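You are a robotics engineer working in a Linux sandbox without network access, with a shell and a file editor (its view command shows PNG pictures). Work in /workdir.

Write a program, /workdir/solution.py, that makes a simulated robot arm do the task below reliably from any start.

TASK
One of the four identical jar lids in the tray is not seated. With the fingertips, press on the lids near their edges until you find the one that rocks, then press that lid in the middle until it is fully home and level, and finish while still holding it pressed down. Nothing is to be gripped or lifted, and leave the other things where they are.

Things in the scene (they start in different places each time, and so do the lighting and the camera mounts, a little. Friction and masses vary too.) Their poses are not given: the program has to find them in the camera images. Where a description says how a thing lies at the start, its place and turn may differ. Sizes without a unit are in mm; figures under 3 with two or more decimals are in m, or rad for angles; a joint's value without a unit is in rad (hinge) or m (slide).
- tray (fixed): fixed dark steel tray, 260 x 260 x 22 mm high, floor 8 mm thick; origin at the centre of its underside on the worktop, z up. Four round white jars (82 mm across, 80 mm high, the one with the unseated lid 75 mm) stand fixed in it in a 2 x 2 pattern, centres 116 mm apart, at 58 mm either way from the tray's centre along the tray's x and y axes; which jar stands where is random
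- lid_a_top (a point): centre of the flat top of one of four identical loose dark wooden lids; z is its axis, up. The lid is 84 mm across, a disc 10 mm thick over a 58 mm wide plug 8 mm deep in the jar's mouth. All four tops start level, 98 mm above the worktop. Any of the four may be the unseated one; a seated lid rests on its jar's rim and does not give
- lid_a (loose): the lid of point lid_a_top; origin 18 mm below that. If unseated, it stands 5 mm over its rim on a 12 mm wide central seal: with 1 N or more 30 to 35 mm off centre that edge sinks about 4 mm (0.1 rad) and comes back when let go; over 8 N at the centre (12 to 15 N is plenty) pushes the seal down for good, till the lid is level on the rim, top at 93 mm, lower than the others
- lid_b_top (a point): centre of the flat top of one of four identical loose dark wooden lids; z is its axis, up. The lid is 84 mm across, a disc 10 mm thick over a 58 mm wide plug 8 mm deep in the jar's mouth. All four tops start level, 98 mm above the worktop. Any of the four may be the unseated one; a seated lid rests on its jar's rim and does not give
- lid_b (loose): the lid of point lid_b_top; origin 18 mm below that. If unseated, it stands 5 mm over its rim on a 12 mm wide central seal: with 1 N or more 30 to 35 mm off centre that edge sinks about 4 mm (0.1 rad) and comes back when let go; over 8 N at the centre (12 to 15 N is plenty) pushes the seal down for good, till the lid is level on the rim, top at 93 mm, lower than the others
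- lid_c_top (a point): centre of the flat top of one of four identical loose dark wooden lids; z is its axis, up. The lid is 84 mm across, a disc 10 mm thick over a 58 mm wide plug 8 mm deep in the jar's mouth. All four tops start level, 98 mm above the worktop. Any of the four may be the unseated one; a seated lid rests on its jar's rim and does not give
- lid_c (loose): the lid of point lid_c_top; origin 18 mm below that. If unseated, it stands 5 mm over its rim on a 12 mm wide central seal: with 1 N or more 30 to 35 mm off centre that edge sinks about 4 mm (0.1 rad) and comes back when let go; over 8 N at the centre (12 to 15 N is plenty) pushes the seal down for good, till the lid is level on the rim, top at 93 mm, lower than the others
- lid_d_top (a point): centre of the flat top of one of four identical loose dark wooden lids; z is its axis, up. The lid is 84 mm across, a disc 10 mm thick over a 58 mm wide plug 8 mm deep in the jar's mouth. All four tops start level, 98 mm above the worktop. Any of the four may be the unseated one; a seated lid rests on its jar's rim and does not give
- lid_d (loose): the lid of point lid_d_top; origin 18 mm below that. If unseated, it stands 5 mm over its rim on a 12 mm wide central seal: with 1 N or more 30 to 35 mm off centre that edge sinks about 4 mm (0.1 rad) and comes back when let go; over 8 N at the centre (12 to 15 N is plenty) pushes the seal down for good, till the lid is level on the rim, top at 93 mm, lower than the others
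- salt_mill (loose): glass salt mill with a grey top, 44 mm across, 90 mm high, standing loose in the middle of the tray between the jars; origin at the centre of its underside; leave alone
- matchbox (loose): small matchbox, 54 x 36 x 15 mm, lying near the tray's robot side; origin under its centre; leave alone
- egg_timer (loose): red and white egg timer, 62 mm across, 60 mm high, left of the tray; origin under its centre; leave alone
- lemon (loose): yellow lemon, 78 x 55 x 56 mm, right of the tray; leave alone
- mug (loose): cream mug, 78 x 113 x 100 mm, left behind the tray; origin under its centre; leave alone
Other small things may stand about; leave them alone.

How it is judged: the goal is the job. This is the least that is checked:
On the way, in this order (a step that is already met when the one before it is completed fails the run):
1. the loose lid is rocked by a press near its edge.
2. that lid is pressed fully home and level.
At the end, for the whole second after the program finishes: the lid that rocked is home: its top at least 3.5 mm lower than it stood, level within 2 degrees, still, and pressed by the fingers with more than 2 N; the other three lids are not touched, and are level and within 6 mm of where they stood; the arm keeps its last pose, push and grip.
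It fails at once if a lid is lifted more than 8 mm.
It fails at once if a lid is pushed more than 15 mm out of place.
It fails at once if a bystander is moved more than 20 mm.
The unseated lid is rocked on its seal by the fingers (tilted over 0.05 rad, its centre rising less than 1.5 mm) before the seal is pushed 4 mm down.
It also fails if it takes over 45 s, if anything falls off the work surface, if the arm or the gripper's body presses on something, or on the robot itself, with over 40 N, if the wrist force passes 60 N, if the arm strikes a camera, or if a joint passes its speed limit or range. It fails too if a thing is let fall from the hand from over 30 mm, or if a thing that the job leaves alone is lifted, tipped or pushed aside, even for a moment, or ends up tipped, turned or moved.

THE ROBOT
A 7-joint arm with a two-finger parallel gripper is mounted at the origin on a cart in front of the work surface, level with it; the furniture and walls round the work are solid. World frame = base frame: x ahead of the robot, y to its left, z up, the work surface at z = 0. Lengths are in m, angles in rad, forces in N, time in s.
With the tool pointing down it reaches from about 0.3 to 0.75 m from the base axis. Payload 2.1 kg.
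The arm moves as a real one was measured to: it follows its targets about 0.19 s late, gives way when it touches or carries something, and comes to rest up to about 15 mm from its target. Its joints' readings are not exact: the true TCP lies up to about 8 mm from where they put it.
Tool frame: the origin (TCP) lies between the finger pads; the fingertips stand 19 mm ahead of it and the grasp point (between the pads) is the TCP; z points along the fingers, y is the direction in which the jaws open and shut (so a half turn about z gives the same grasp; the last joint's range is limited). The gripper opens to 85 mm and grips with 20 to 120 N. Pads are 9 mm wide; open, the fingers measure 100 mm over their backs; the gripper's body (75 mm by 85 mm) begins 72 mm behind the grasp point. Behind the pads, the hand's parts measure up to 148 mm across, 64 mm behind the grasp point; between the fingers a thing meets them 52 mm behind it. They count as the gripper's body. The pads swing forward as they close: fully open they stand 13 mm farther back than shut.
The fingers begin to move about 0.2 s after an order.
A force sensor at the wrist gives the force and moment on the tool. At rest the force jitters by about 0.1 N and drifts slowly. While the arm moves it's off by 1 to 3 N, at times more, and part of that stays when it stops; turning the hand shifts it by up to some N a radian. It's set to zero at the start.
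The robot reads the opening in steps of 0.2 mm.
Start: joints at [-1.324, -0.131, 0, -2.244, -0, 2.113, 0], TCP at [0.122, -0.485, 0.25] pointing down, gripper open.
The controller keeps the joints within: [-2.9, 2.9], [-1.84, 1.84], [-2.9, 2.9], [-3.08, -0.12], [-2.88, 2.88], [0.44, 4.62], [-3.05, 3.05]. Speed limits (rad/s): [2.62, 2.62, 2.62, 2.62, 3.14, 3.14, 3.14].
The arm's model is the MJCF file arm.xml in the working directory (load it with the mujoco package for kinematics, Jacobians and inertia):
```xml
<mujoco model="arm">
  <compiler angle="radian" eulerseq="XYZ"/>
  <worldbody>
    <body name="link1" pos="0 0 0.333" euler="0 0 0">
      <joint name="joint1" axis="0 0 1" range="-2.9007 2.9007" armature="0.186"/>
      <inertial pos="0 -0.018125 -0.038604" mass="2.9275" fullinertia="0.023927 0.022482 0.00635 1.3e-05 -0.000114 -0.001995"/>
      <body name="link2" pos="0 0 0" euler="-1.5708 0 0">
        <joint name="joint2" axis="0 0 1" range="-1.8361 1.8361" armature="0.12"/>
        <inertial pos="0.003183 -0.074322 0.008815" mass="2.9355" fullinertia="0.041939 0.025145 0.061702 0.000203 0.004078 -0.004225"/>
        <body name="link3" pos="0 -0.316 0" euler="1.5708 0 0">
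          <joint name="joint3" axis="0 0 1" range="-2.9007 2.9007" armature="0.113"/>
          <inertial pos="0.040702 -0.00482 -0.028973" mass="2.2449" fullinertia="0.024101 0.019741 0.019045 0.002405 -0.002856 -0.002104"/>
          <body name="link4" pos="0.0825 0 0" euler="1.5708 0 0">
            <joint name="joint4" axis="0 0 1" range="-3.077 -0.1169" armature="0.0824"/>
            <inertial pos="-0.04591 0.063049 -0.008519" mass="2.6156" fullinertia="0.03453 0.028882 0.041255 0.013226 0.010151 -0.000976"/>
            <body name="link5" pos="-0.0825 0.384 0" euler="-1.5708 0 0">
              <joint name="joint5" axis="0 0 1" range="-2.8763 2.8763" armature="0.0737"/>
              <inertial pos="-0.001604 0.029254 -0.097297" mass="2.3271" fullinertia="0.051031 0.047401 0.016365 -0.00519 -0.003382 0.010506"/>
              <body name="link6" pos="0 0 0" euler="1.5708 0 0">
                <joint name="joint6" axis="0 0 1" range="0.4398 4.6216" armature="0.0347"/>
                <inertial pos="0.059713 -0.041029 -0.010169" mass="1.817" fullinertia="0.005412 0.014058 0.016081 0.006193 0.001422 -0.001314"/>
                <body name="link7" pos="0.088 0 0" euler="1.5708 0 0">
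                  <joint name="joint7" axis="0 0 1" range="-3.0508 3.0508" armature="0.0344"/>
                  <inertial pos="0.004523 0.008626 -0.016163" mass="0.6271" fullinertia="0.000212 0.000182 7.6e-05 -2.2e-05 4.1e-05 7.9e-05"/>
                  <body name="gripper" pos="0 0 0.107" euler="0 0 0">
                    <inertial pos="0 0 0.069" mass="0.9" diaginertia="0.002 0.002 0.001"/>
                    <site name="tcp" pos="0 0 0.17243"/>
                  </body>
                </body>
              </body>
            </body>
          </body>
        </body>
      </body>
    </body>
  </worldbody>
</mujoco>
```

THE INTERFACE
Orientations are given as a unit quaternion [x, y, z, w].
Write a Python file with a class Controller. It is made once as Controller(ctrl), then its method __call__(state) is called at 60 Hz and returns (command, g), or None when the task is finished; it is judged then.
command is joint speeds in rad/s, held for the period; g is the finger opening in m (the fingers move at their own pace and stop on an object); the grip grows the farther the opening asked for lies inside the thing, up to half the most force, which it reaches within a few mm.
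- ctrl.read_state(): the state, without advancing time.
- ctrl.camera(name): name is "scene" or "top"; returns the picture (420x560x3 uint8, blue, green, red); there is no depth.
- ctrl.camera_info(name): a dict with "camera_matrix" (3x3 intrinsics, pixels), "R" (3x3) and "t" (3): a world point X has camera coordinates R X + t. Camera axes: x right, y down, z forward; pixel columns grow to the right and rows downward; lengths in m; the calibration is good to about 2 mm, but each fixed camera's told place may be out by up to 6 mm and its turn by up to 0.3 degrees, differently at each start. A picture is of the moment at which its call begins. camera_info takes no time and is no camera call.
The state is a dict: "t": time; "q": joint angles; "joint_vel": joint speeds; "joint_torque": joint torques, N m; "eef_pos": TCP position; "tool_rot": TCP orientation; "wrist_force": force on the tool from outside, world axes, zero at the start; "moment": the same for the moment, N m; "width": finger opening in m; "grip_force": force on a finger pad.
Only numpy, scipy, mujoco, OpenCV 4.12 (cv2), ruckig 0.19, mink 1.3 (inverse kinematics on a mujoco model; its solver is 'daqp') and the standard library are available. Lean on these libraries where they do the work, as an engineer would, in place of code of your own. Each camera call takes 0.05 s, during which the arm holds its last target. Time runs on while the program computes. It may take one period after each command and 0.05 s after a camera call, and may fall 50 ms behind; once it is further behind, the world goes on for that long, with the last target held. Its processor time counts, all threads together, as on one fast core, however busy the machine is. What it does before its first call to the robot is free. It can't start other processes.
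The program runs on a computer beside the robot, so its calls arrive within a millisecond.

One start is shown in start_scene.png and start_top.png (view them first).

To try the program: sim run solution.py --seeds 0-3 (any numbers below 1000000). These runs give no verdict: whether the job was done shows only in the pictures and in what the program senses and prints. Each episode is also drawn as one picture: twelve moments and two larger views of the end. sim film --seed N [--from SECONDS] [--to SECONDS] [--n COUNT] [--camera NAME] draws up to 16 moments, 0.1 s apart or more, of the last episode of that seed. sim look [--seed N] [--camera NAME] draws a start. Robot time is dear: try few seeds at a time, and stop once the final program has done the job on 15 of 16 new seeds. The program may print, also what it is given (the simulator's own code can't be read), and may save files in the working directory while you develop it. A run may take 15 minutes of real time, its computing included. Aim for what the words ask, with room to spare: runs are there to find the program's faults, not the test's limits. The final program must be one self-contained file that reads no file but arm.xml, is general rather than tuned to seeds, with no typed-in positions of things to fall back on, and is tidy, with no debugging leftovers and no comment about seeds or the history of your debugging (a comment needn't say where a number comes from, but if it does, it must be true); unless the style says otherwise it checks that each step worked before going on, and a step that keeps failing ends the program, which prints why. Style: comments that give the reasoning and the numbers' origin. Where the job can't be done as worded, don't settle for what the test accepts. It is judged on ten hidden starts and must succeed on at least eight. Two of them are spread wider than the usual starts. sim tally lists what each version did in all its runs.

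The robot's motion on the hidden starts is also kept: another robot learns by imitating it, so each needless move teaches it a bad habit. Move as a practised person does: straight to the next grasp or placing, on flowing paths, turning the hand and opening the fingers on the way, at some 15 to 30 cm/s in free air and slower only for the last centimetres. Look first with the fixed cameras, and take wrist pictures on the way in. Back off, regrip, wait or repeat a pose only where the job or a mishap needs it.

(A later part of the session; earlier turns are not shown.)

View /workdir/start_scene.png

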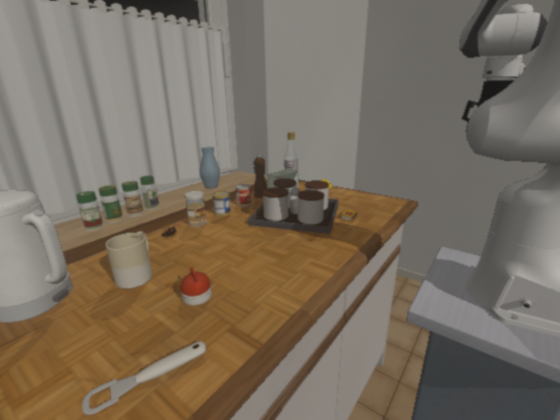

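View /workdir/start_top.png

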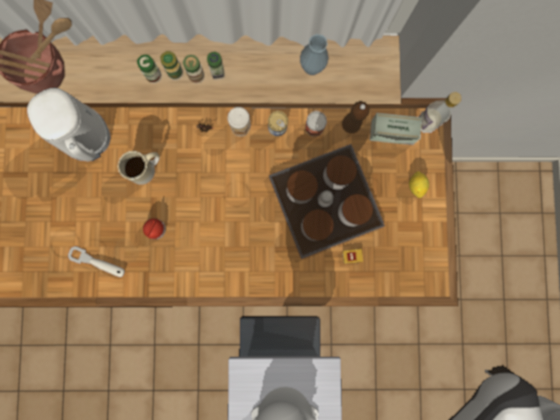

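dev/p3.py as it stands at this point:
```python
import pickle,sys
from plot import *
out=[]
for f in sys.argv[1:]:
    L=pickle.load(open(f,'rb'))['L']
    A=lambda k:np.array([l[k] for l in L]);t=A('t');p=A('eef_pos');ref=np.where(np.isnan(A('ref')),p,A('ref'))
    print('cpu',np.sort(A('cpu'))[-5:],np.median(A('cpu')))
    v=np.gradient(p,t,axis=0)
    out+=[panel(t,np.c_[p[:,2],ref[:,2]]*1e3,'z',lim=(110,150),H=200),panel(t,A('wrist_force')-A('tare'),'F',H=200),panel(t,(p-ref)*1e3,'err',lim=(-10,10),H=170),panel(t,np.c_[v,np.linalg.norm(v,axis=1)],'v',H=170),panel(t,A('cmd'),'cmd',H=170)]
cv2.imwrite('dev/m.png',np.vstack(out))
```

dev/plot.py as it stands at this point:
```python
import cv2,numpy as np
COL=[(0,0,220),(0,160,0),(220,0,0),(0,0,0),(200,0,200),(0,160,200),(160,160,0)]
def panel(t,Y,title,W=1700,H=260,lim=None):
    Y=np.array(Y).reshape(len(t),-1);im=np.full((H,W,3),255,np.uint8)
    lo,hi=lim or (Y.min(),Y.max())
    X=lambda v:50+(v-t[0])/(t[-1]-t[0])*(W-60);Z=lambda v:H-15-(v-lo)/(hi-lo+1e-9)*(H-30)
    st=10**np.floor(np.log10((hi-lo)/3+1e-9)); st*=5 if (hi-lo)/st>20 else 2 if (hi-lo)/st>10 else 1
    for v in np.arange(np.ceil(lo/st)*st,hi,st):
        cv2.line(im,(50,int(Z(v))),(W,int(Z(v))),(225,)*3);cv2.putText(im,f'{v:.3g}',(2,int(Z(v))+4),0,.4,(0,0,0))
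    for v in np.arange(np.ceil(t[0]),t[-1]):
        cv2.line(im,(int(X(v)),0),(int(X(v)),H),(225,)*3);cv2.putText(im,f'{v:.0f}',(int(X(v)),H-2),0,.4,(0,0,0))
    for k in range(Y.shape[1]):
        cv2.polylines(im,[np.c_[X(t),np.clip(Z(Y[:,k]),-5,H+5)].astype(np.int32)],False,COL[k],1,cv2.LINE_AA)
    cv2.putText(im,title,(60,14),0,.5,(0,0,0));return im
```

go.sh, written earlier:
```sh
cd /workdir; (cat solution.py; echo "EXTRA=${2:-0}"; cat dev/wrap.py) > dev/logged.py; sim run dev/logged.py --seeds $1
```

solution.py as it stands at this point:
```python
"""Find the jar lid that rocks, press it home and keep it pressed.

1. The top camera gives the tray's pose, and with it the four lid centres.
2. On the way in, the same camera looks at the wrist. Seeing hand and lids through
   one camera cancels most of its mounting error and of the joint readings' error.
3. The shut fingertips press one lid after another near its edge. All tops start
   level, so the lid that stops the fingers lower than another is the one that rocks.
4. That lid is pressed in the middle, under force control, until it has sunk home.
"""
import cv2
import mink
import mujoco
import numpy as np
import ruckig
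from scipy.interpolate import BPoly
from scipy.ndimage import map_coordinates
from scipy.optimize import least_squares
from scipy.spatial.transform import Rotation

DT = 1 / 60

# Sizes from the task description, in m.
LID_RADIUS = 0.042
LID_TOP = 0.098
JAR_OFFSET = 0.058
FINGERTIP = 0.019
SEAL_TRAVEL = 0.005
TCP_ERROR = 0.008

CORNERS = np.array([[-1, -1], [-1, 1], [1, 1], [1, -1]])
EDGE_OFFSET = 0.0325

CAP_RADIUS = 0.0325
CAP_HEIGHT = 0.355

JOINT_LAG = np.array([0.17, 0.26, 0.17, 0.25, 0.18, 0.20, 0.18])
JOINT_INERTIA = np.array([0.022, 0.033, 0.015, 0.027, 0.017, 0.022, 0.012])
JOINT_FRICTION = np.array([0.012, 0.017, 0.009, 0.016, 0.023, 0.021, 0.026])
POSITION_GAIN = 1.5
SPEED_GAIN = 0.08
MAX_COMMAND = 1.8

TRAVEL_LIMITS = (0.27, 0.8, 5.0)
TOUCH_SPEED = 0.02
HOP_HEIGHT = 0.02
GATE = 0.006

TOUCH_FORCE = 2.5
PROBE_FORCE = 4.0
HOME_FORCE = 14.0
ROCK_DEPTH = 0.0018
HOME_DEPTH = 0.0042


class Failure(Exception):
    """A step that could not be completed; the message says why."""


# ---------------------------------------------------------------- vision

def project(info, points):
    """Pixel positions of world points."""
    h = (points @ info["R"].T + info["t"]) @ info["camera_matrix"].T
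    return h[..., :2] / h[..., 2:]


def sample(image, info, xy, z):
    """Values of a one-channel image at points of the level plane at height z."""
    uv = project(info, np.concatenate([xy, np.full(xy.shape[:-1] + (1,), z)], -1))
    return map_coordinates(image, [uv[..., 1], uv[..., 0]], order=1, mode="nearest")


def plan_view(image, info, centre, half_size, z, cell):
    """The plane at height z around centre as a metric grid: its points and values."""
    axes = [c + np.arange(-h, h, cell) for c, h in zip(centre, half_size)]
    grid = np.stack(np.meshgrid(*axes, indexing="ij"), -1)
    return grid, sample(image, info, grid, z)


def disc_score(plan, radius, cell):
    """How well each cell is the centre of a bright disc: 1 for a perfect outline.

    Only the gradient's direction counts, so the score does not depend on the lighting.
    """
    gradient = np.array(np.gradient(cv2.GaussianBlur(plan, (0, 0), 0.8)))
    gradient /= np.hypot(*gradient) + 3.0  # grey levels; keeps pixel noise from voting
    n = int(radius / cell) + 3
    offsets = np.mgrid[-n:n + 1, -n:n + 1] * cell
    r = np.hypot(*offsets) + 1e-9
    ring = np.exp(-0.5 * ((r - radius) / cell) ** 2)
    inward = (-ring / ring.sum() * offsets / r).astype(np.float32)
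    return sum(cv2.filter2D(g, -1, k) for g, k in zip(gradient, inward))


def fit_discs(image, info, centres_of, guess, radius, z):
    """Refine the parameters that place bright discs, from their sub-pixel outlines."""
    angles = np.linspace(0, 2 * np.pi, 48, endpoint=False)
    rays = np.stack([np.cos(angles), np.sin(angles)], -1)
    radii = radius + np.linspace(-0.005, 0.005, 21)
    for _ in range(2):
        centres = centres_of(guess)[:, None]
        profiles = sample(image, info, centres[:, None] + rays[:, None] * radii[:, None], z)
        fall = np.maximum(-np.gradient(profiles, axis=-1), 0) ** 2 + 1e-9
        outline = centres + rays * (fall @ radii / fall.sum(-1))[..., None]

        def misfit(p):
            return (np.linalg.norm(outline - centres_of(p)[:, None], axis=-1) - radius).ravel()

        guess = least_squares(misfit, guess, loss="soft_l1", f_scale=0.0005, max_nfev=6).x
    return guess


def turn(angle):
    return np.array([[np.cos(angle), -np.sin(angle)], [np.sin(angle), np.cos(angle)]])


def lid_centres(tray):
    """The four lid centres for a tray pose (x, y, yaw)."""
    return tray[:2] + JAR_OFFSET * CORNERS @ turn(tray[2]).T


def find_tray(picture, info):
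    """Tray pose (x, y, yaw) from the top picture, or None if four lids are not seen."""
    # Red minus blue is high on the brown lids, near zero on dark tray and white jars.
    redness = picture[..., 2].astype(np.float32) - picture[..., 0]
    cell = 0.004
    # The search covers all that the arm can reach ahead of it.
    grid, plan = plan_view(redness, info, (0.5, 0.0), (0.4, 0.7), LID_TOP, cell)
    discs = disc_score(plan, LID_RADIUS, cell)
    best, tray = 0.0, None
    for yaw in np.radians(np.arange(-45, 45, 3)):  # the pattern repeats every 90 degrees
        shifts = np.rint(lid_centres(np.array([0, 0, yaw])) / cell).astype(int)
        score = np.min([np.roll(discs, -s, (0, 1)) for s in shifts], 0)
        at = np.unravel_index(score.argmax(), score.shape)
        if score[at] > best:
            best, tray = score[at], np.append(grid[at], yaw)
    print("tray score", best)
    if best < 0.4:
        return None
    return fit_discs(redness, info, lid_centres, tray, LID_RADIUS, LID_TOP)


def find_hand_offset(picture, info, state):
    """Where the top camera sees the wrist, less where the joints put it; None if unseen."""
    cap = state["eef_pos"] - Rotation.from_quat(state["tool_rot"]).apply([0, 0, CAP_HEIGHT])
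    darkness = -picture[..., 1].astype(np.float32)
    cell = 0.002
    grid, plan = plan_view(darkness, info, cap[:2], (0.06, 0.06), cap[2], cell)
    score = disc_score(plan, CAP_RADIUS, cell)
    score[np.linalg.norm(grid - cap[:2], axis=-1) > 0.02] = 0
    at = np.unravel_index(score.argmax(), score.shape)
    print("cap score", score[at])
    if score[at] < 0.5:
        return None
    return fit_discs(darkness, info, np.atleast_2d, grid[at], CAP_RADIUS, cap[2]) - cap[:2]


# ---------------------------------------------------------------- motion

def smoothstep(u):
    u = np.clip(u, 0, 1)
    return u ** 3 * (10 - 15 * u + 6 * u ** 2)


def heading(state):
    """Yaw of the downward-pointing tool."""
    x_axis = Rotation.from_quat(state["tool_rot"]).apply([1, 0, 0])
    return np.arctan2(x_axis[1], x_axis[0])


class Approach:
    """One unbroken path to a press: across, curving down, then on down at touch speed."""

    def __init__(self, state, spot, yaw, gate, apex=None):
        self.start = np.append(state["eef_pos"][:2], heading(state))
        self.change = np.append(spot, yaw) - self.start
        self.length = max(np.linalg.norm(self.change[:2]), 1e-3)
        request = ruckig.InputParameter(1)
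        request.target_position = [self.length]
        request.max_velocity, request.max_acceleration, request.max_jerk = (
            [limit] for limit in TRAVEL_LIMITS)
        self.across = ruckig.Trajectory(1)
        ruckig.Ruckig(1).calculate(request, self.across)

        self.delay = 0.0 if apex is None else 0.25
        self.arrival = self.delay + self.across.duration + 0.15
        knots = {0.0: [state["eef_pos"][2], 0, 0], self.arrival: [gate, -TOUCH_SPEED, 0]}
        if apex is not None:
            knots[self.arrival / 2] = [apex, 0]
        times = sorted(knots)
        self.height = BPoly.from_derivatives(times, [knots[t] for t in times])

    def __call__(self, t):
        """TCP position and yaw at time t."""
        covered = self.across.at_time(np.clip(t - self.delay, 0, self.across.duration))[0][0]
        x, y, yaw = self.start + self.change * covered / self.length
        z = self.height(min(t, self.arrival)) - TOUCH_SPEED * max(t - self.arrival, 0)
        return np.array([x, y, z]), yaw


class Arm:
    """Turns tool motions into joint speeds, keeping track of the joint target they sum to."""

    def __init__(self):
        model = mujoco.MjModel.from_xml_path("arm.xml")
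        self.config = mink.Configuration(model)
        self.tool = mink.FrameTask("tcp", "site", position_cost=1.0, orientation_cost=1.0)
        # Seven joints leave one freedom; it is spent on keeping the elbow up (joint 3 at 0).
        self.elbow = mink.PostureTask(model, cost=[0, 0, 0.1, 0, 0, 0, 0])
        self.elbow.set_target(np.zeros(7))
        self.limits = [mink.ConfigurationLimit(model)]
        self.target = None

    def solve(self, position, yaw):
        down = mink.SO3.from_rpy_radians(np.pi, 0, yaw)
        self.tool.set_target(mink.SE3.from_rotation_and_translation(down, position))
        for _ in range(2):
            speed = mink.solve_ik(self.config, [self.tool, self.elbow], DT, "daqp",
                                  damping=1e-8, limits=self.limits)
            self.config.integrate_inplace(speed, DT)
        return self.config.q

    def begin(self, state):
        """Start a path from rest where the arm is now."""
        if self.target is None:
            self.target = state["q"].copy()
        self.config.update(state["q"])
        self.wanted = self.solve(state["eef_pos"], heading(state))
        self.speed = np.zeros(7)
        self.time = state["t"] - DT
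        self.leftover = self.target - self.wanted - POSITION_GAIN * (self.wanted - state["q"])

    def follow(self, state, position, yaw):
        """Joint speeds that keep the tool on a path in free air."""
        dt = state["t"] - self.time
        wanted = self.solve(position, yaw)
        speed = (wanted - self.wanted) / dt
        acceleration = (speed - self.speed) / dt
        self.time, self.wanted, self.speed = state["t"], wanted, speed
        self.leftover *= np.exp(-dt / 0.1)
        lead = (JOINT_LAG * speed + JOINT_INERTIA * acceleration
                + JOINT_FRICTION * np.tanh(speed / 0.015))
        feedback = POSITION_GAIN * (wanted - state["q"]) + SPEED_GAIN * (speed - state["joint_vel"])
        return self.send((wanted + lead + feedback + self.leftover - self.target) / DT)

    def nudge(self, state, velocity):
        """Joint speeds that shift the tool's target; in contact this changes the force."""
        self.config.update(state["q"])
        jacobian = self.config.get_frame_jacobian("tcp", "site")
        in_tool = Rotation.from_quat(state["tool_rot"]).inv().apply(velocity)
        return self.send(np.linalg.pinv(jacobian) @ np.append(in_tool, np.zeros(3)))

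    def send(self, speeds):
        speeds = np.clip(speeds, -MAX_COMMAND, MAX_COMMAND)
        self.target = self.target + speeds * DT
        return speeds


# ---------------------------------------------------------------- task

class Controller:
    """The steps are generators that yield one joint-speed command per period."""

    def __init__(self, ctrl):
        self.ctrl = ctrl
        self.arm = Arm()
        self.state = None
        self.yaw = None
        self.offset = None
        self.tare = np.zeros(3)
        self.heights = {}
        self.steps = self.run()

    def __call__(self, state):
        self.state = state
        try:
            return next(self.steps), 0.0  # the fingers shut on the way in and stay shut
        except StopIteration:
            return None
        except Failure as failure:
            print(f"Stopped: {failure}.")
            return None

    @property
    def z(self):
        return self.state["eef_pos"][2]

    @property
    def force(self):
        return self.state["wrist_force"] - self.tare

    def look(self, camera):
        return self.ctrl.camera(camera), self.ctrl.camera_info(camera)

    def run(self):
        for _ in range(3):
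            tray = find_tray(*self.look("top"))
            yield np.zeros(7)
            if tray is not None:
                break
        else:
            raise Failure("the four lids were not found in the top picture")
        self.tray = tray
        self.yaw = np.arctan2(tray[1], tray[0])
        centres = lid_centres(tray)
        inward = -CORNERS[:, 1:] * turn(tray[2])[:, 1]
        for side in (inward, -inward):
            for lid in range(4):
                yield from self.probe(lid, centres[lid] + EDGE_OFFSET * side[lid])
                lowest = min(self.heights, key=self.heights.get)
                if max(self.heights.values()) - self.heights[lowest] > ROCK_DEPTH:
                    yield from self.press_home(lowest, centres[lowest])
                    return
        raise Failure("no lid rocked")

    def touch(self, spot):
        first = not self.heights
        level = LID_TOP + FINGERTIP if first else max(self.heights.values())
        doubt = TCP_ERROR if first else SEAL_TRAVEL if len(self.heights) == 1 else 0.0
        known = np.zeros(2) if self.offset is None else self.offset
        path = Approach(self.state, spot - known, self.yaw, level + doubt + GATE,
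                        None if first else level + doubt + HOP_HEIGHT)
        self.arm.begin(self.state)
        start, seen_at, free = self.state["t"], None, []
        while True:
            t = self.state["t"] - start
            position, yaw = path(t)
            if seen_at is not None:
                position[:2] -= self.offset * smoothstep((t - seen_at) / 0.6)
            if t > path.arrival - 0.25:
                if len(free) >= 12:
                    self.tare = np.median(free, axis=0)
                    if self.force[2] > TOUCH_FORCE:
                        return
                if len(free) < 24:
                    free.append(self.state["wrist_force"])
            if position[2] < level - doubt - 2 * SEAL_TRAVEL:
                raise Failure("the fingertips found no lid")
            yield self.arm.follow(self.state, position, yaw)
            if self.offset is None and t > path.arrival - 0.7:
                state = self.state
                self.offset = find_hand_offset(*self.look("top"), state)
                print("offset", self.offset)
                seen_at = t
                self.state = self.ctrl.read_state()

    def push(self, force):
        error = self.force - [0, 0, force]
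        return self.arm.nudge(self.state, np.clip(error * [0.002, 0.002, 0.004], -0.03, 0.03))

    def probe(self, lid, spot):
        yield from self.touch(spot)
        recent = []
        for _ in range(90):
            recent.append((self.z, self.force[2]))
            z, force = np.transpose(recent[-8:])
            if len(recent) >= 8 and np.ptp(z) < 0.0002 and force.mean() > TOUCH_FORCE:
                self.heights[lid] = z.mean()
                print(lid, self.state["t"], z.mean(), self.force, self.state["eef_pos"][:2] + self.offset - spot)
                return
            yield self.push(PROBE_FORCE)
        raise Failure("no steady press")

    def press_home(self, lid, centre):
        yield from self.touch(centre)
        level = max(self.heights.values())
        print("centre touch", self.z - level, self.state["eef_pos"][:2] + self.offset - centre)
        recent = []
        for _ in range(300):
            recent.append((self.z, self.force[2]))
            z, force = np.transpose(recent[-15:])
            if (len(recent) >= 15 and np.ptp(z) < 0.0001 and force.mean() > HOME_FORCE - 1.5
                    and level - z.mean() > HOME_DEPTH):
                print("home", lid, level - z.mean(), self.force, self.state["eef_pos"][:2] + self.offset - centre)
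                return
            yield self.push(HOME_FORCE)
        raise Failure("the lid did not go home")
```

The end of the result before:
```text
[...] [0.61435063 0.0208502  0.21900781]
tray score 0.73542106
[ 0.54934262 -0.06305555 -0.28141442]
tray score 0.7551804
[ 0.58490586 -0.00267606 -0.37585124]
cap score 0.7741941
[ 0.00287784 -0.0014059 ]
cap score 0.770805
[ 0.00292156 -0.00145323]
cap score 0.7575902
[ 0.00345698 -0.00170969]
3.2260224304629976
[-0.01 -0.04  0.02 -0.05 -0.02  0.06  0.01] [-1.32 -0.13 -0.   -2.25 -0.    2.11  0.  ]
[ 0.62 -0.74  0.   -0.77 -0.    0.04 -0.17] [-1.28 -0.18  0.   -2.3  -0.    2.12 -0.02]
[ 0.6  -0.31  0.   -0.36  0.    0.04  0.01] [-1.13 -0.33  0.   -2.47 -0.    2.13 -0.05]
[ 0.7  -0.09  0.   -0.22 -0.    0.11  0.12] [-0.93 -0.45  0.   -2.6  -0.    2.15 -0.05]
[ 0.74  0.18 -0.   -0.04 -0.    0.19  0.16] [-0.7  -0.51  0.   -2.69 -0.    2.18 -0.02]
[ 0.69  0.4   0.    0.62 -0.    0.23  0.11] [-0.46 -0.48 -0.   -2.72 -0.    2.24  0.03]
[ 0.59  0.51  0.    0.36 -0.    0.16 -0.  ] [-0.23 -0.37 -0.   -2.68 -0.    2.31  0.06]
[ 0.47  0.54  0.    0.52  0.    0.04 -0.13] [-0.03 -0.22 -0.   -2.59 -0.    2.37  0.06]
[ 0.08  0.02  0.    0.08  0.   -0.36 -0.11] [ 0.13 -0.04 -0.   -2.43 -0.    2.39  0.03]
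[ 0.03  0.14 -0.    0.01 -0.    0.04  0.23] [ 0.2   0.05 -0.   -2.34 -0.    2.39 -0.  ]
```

```bash
cd /workdir; sed -i 's/f_scale=0.0005, max_nfev=6)/f_scale=0.0005, x_scale="jac")/' solution.py; bash dev/go.sh 2-3 1; python dev/p3.py dev/log/*.pkl
```

View /workdir/dev/m.png

```text
seed 2: ran (11.1 s, 0.05 s of it while the program computed)
  peaks (forces smoothed over 0.04 s; joint_speed as a share of its limit): {'wrist_N': 15.36, 'joint_speed': 0.42}
  printed:
    tray score 0.7634632
    cap score 0.7952267
    offset [ 0.00206351 -0.00151091]
    0 3.4333 0.119846710027137 [-3.03364861  0.17671805  7.25123497] [-0.00276946 -0.0002454 ]
    1 5.05 0.11993852740242947 [-2.28340125 -0.17001793  5.14887264] [-0.00294489 -0.00049042]
    2 7.3333 0.11752763431632299 [-1.6979863  -0.66225402  2.6458481 ] [-0.00052535 -0.00066279]
    centre touch -0.0023442509996609295 [-0.00492581 -0.00161781]
    home 2 0.0047037833234482435 [-5.36944263  0.80920525 13.83433815] [ 0.00198004 -0.00115213]
    tray score 0.7634632
    /workdir/dev/log/580_-47.pkl
seed 3: ran (12.32 s, 0.05 s of it while the program computed)
  peaks (forces smoothed over 0.04 s; joint_speed as a share of its limit): {'wrist_N': 15.04, 'joint_speed': 0.42}
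  printed:
    tray score 0.7565253
    cap score 0.77700305
    offset [-0.00048492 -0.00539289]
    0 3.6 0.11981329556343066 [-3.55502599 -0.03947344  7.88000554] [-0.00273439 -0.00089661]
    1 5.2333 0.11989376801253722 [-2.12494351 -0.46706258  4.30214072] [-0.00206078 -0.00074696]
    2 7.25 0.12048955687168025 [-1.46328116 -0.58294196  2.81168898] [-0.00056444 -0.00100233]
    3 8.7833 0.11657580544677788 [-1.65303722  1.31249172  4.56039364] [-0.00158491 -0.00042693]
    centre touch -0.0021114482009649133 [-0.00279893 -0.0007303 ]
    home 3 0.005422649575125116 [-4.37918331 -1.29696309 13.26807232] [-0.00294509  0.00017818]
    tray score 0.7565253
    /workdir/dev/log/561_45.pkl
seed 2 drawn, picture: /workdir/pics/film_16_2.png
seed 3 drawn, picture: /workdir/pics/film_16_3.png
2 run
cpu [0.00716307 0.00725833 0.00856286 0.01696017 0.0897012 ] 0.0
cpu [0.00660691 0.00758364 0.01036479 0.01987867 0.08863316] 0.0
```

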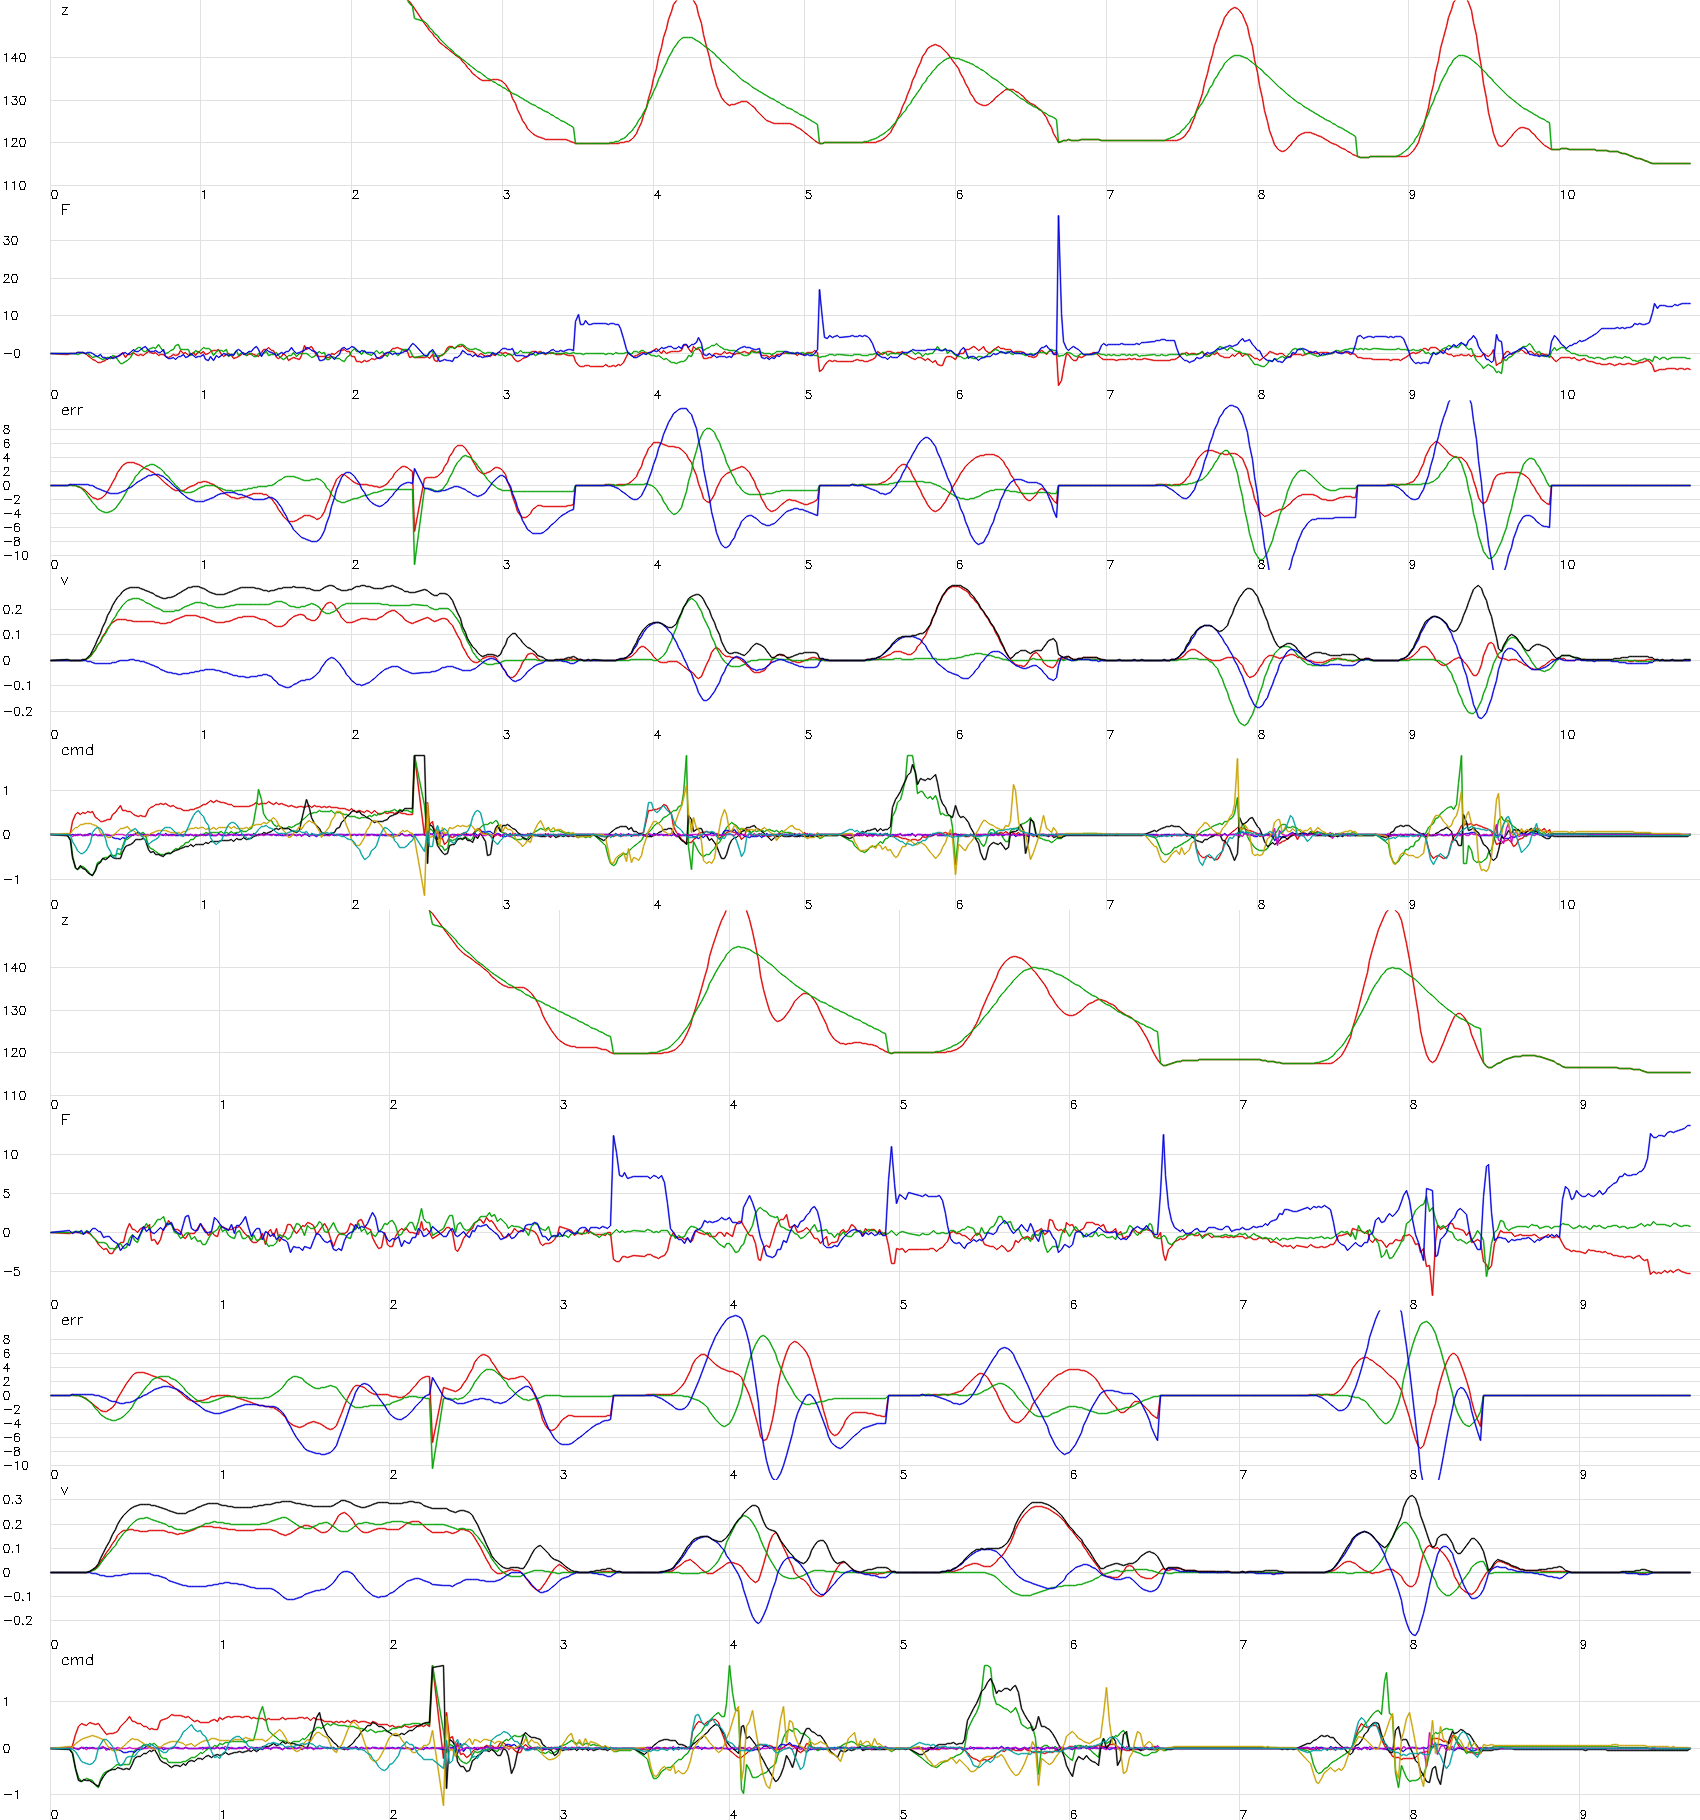

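```bash
cd /workdir; cat > dev/data.py <<'E'
import pickle,glob,numpy as np,mujoco
np.set_printoptions(precision=3,suppress=True,linewidth=170)
m=mujoco.MjModel.from_xml_path('arm.xml');d=mujoco.MjData(m)
def load(f):
    D=pickle.load(open(f,'rb'));L=D['L'] if isinstance(D,dict) else D[1]
    A=lambda k:np.array([l[k] for l in L]);t=A('t');q=A('q')
    qt=A('qt') if 'qt' in L[0] else q[0]+np.cumsum(A('cmd'),0)/60
    T=np.arange(t[0],t[-1],1/60)+1e-6; I=lambda y:np.array([np.interp(T,t,c) for c in y.T]).T
    k=np.searchsorted(t,T)-1
    r=dict(t=T,q=I(q),v=I(A('joint_vel')),tau=I(A('joint_torque')),qt=qt[k],F=I(A('wrist_force')))
    J=[];M=[];b=[]
    for q,v in zip(r['q'],r['v']):
        d.qpos[:]=q;d.qvel[:]=v;mujoco.mj_forward(m,d);j=np.zeros((6,7));mujoco.mj_jacSite(m,d,j[:3],j[3:],0);J.append(j)
        mm=np.zeros((7,7))
        for i in range(7): mujoco.mj_mulM(m,d,mm[i],np.eye(7)[i])
        M.append(mm);b.append(d.qfrc_bias.copy())
    r.update(J=np.array(J),M=np.array(M),b=np.array(b));return r
E
cat > dev/id2.py <<'E'
from data import *
from plot import *
R=[load(f) for f in glob.glob('dev/e1*.pkl')+glob.glob('dev/log/*.pkl')]
for back in (0,0.1,0.172):
  for dl in range(1,6):
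    X=[];Y=[]
    for r in R:
        e=np.roll(r['qt'],dl,0)-r['q'];v=r['v'];J=r['J'].copy()
        J[:,:3]+=np.cross(J[:,3:],[0,0,back],axisa=1,axisc=1)
        cols=[e*np.eye(7)[j] for j in range(7)]+[-v*np.eye(7)[j] for j in range(7)]
        for x in (e,-v):
            for s in (slice(0,3),slice(3,6)): cols.append(np.einsum('nij,nik,nk->nj',J[:,s],J[:,s],x))
        X.append(np.stack(cols,-1)[8:].reshape(-1,18));Y.append((r['tau']-r['b'])[8:].ravel())
    X=np.vstack(X);Y=np.concatenate(Y);c=np.linalg.lstsq(X,Y,rcond=None)[0];print(back,dl,np.std(X@c-Y).round(3),np.std(Y).round(3),c.round(1))
r=R[-1];a=np.gradient(r['v'],1/60,axis=0);Ma=np.einsum('nij,nj->ni',r['M'],a)
cv2.imwrite('dev/m.png',np.vstack([panel(r['t'],np.c_[(r['tau']-r['b'])[:,j],Ma[:,j],r['v'][:,j]*5],f'j{j}',H=220) for j in range(7)]))
E
python dev/id2.py
```

View /workdir/dev/m.png

```text
0 1 0.628 1.19 [ 43.   36.4  63.8   5.1  33.   23.5  13.   10.3   7.1  13.5   2.6   6.2   1.2   1.  177.6  -5.9  13.1  -1.4]
0 2 0.536 1.19 [ 46.6  39.2  62.5   6.9  34.   25.   13.   10.    7.7  12.    3.    5.8   1.9   1.  212.8  -2.9  17.1  -0.8]
0 3 0.435 1.19 [ 49.8  42.1  58.9   9.   34.3  26.4  12.7   9.3   8.3   9.9   3.4   5.1   2.6   1.1 254.8   0.5  21.9  -0.2]
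0 4 0.344 1.19 [ 51.9  45.2  52.9  11.   34.1  27.4  12.2   8.1   8.9   7.4   3.6   4.3   3.1   1.1 302.8   4.2  27.2   0.3]
0 5 0.343 1.19 [ 53.4  48.8  45.9  12.7  33.5  27.4  11.6   6.7   9.7   4.8   3.5   3.2   3.2   1.  346.1   7.3  31.3   0.6]
0.1 1 0.602 1.19 [ 36.4  30.3  64.1   7.4  33.1  22.6  12.9   9.1   6.2  14.1   3.    5.9   0.9   1.1 210.9  -3.8  16.7  -0.7]
0.1 2 0.5 1.19 [ 39.2  31.9  63.   10.   34.2  24.   12.6   8.8   6.7  12.5   3.7   5.6   1.5   1.2 251.2   0.1  21.   -0. ]
0.1 3 0.384 1.19 [ 41.5  33.5  59.5  13.   34.9  25.5  12.    8.1   7.1  10.3   4.2   5.    2.1   1.2 298.7   4.6  26.1   0.7]
0.1 4 0.272 1.19 [ 42.8  35.3  53.5  16.3  35.   26.6  11.2   6.8   7.7   7.6   4.6   4.3   2.7   1.2 352.1   9.4  31.6   1.2]
0.1 5 0.274 1.19 [ 43.7  37.9  46.3  19.1  34.7  26.9  10.2   5.4   8.4   4.8   4.7   3.4   2.8   1.1 399.4  13.3  35.8   1.5]
0.172 1 0.594 1.19 [ 32.5  25.6  63.8  10.8  32.8  20.9  12.9   8.2   5.7  14.3   3.5   5.5   0.6   1.2 228.3  -2.8  18.9  -0.3]
0.172 2 0.489 1.19 [ 34.7  26.6  63.   14.2  34.   22.1  12.5   7.9   6.1  12.8   4.3   5.2   1.1   1.3 270.5   1.6  23.1   0.4]
0.172 3 0.369 1.19 [ 36.5  27.5  59.8  18.3  34.8  23.2  11.8   7.2   6.6  10.6   5.1   4.8   1.7   1.3 319.6   6.8  28.    1.2]
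0.172 4 0.253 1.19 [ 37.3  28.7  54.2  22.8  35.1  24.2  10.7   6.    7.2   7.9   5.7   4.1   2.1   1.3 373.5  12.1  33.3   1.7]
0.172 5 0.261 1.19 [ 37.8  31.1  47.2  26.8  35.   24.5   9.4   4.6   8.    5.    5.9   3.3   2.3   1.1 419.7  16.4  37.2   1.9]
```

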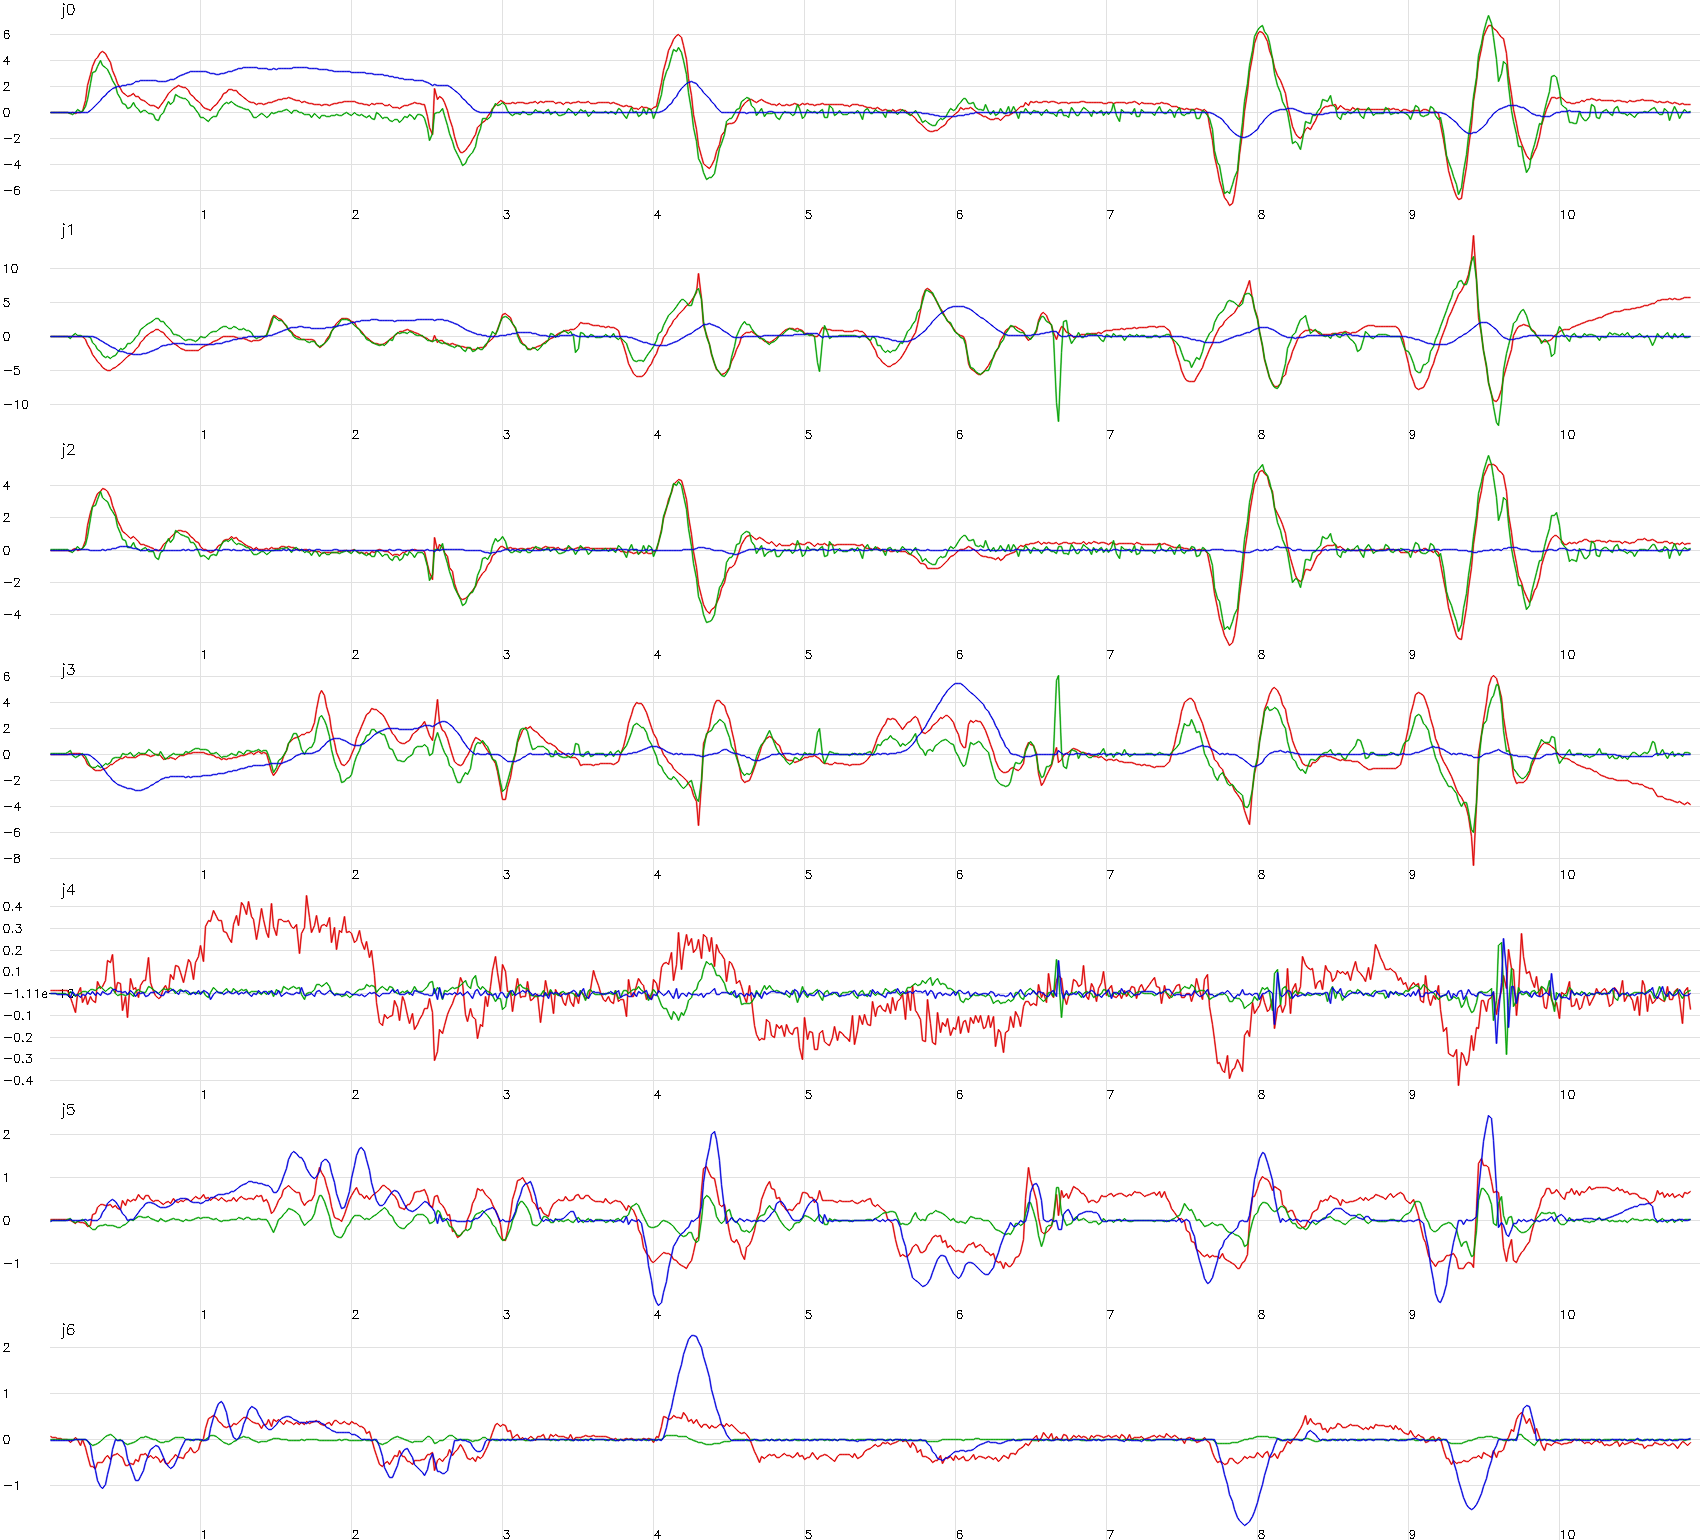

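```bash
cd /workdir; cat > dev/id3.py <<'E'
from data import *
R=[load(f) for f in glob.glob('dev/e1*.pkl')+glob.glob('dev/log/*.pkl')]
back=0.17243
for dl in (4,4.25,4.5,4.75,5):
    X=[];Y=[]
    for r in R:
        i=int(dl);e=(1-dl+i)*np.roll(r['qt'],i,0)+(dl-i)*np.roll(r['qt'],i+1,0)-r['q'];v=r['v'];J=r['J'].copy()
        J[:,:3]+=np.cross(J[:,3:],[0,0,back],axisa=1,axisc=1)
        cols=[e*np.eye(7)[j] for j in range(7)]+[-v*np.eye(7)[j] for j in range(7)]
        for x in (e,-v):
            for s in (slice(0,3),slice(3,6)): cols.append(np.einsum('nij,nik,nk->nj',J[:,s],J[:,s],x))
        X.append(np.stack(cols,-1)[8:].reshape(-1,18));Y.append((r['tau']-r['b'])[8:].ravel())
    X=np.vstack(X);Y=np.concatenate(Y);c=np.linalg.lstsq(X,Y,rcond=None)[0];print(dl,np.std(X@c-Y).round(3),c.round(1))
for r in R:
    a=np.gradient(r['v'],1/60,axis=0);fr=r['tau']-r['b']-np.einsum('nij,nj->ni',r['M'],a);free=np.abs(r['F'][:,2])<2
    print()
    for lo,hi in((.01,.1),(.1,2),(-.1,-.01),(-2,-.1)):
        print(lo,hi,np.array([np.median(fr[k,j]) if (k:=free&(r['v'][:,j]>lo)&(r['v'][:,j]<hi)).sum()>4 else np.nan for j in range(7)]))
E
python dev/id3.py
```

```text
4 0.253 [ 37.2  28.7  54.2  22.8  35.1  24.1  10.7   6.    7.2   7.9   5.7   4.1   2.1   1.3 373.5  12.1  33.4   1.7]
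4.25 0.207 [ 38.3  28.8  53.7  24.1  35.1  24.2  10.2   5.8   7.4   7.3   5.8   3.9   2.2   1.3 392.2  14.1  35.    1.9]
4.5 0.186 [ 38.9  29.2  52.3  25.2  35.1  24.3   9.8   5.6   7.5   6.6   5.9   3.7   2.3   1.2 407.3  15.6  36.3   2. ]
4.75 0.206 [ 38.7  30.   50.1  26.1  35.1  24.4   9.5   5.1   7.8   5.8   6.    3.5   2.3   1.2 417.   16.4  37.1   2. ]
5 0.261 [ 37.8  31.1  47.2  26.8  35.   24.5   9.4   4.6   8.    5.    5.9   3.3   2.3   1.1 419.7  16.4  37.2   1.9]

0.01 0.1 [0.91  0.257 0.782 1.41  0.895 0.507 0.393]
0.1 2 [0.956 0.211 0.637 1.493 0.887 0.481 0.381]
-0.1 -0.01 [-0.538 -1.765 -0.494 -0.228 -0.866 -0.683 -0.388]
-2 -0.1 [-0.666 -1.649 -0.605 -0.22  -0.894 -0.647 -0.4  ]

0.01 0.1 [0.931 0.265 0.646 1.396 0.866 0.464 0.399]
0.1 2 [1.018 0.215 0.681 1.524 0.885 0.501 0.415]
-0.1 -0.01 [-0.395 -1.608 -0.443 -0.254 -0.888 -0.709 -0.402]
-2 -0.1 [-0.552 -1.443 -0.523 -0.227 -0.926 -0.689 -0.415]

0.01 0.1 [0.869 0.124 0.568 1.407   nan 0.485 0.38 ]
0.1 2 [0.865 0.143   nan 1.482   nan 0.472 0.376]
-0.1 -0.01 [-0.528 -1.856 -0.647 -0.125    nan -0.737 -0.414]
-2 -0.1 [-0.552 -1.878    nan -0.212    nan -0.71  -0.416]

0.01 0.1 [0.797 0.17  0.545 1.413   nan 0.472 0.376]
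0.1 2 [0.908 0.109   nan 1.481   nan 0.508 0.399]
-0.1 -0.01 [-0.543 -1.869 -0.618 -0.248    nan -0.722 -0.411]
-2 -0.1 [-0.487 -1.78     nan -0.221    nan -0.723 -0.423]
```

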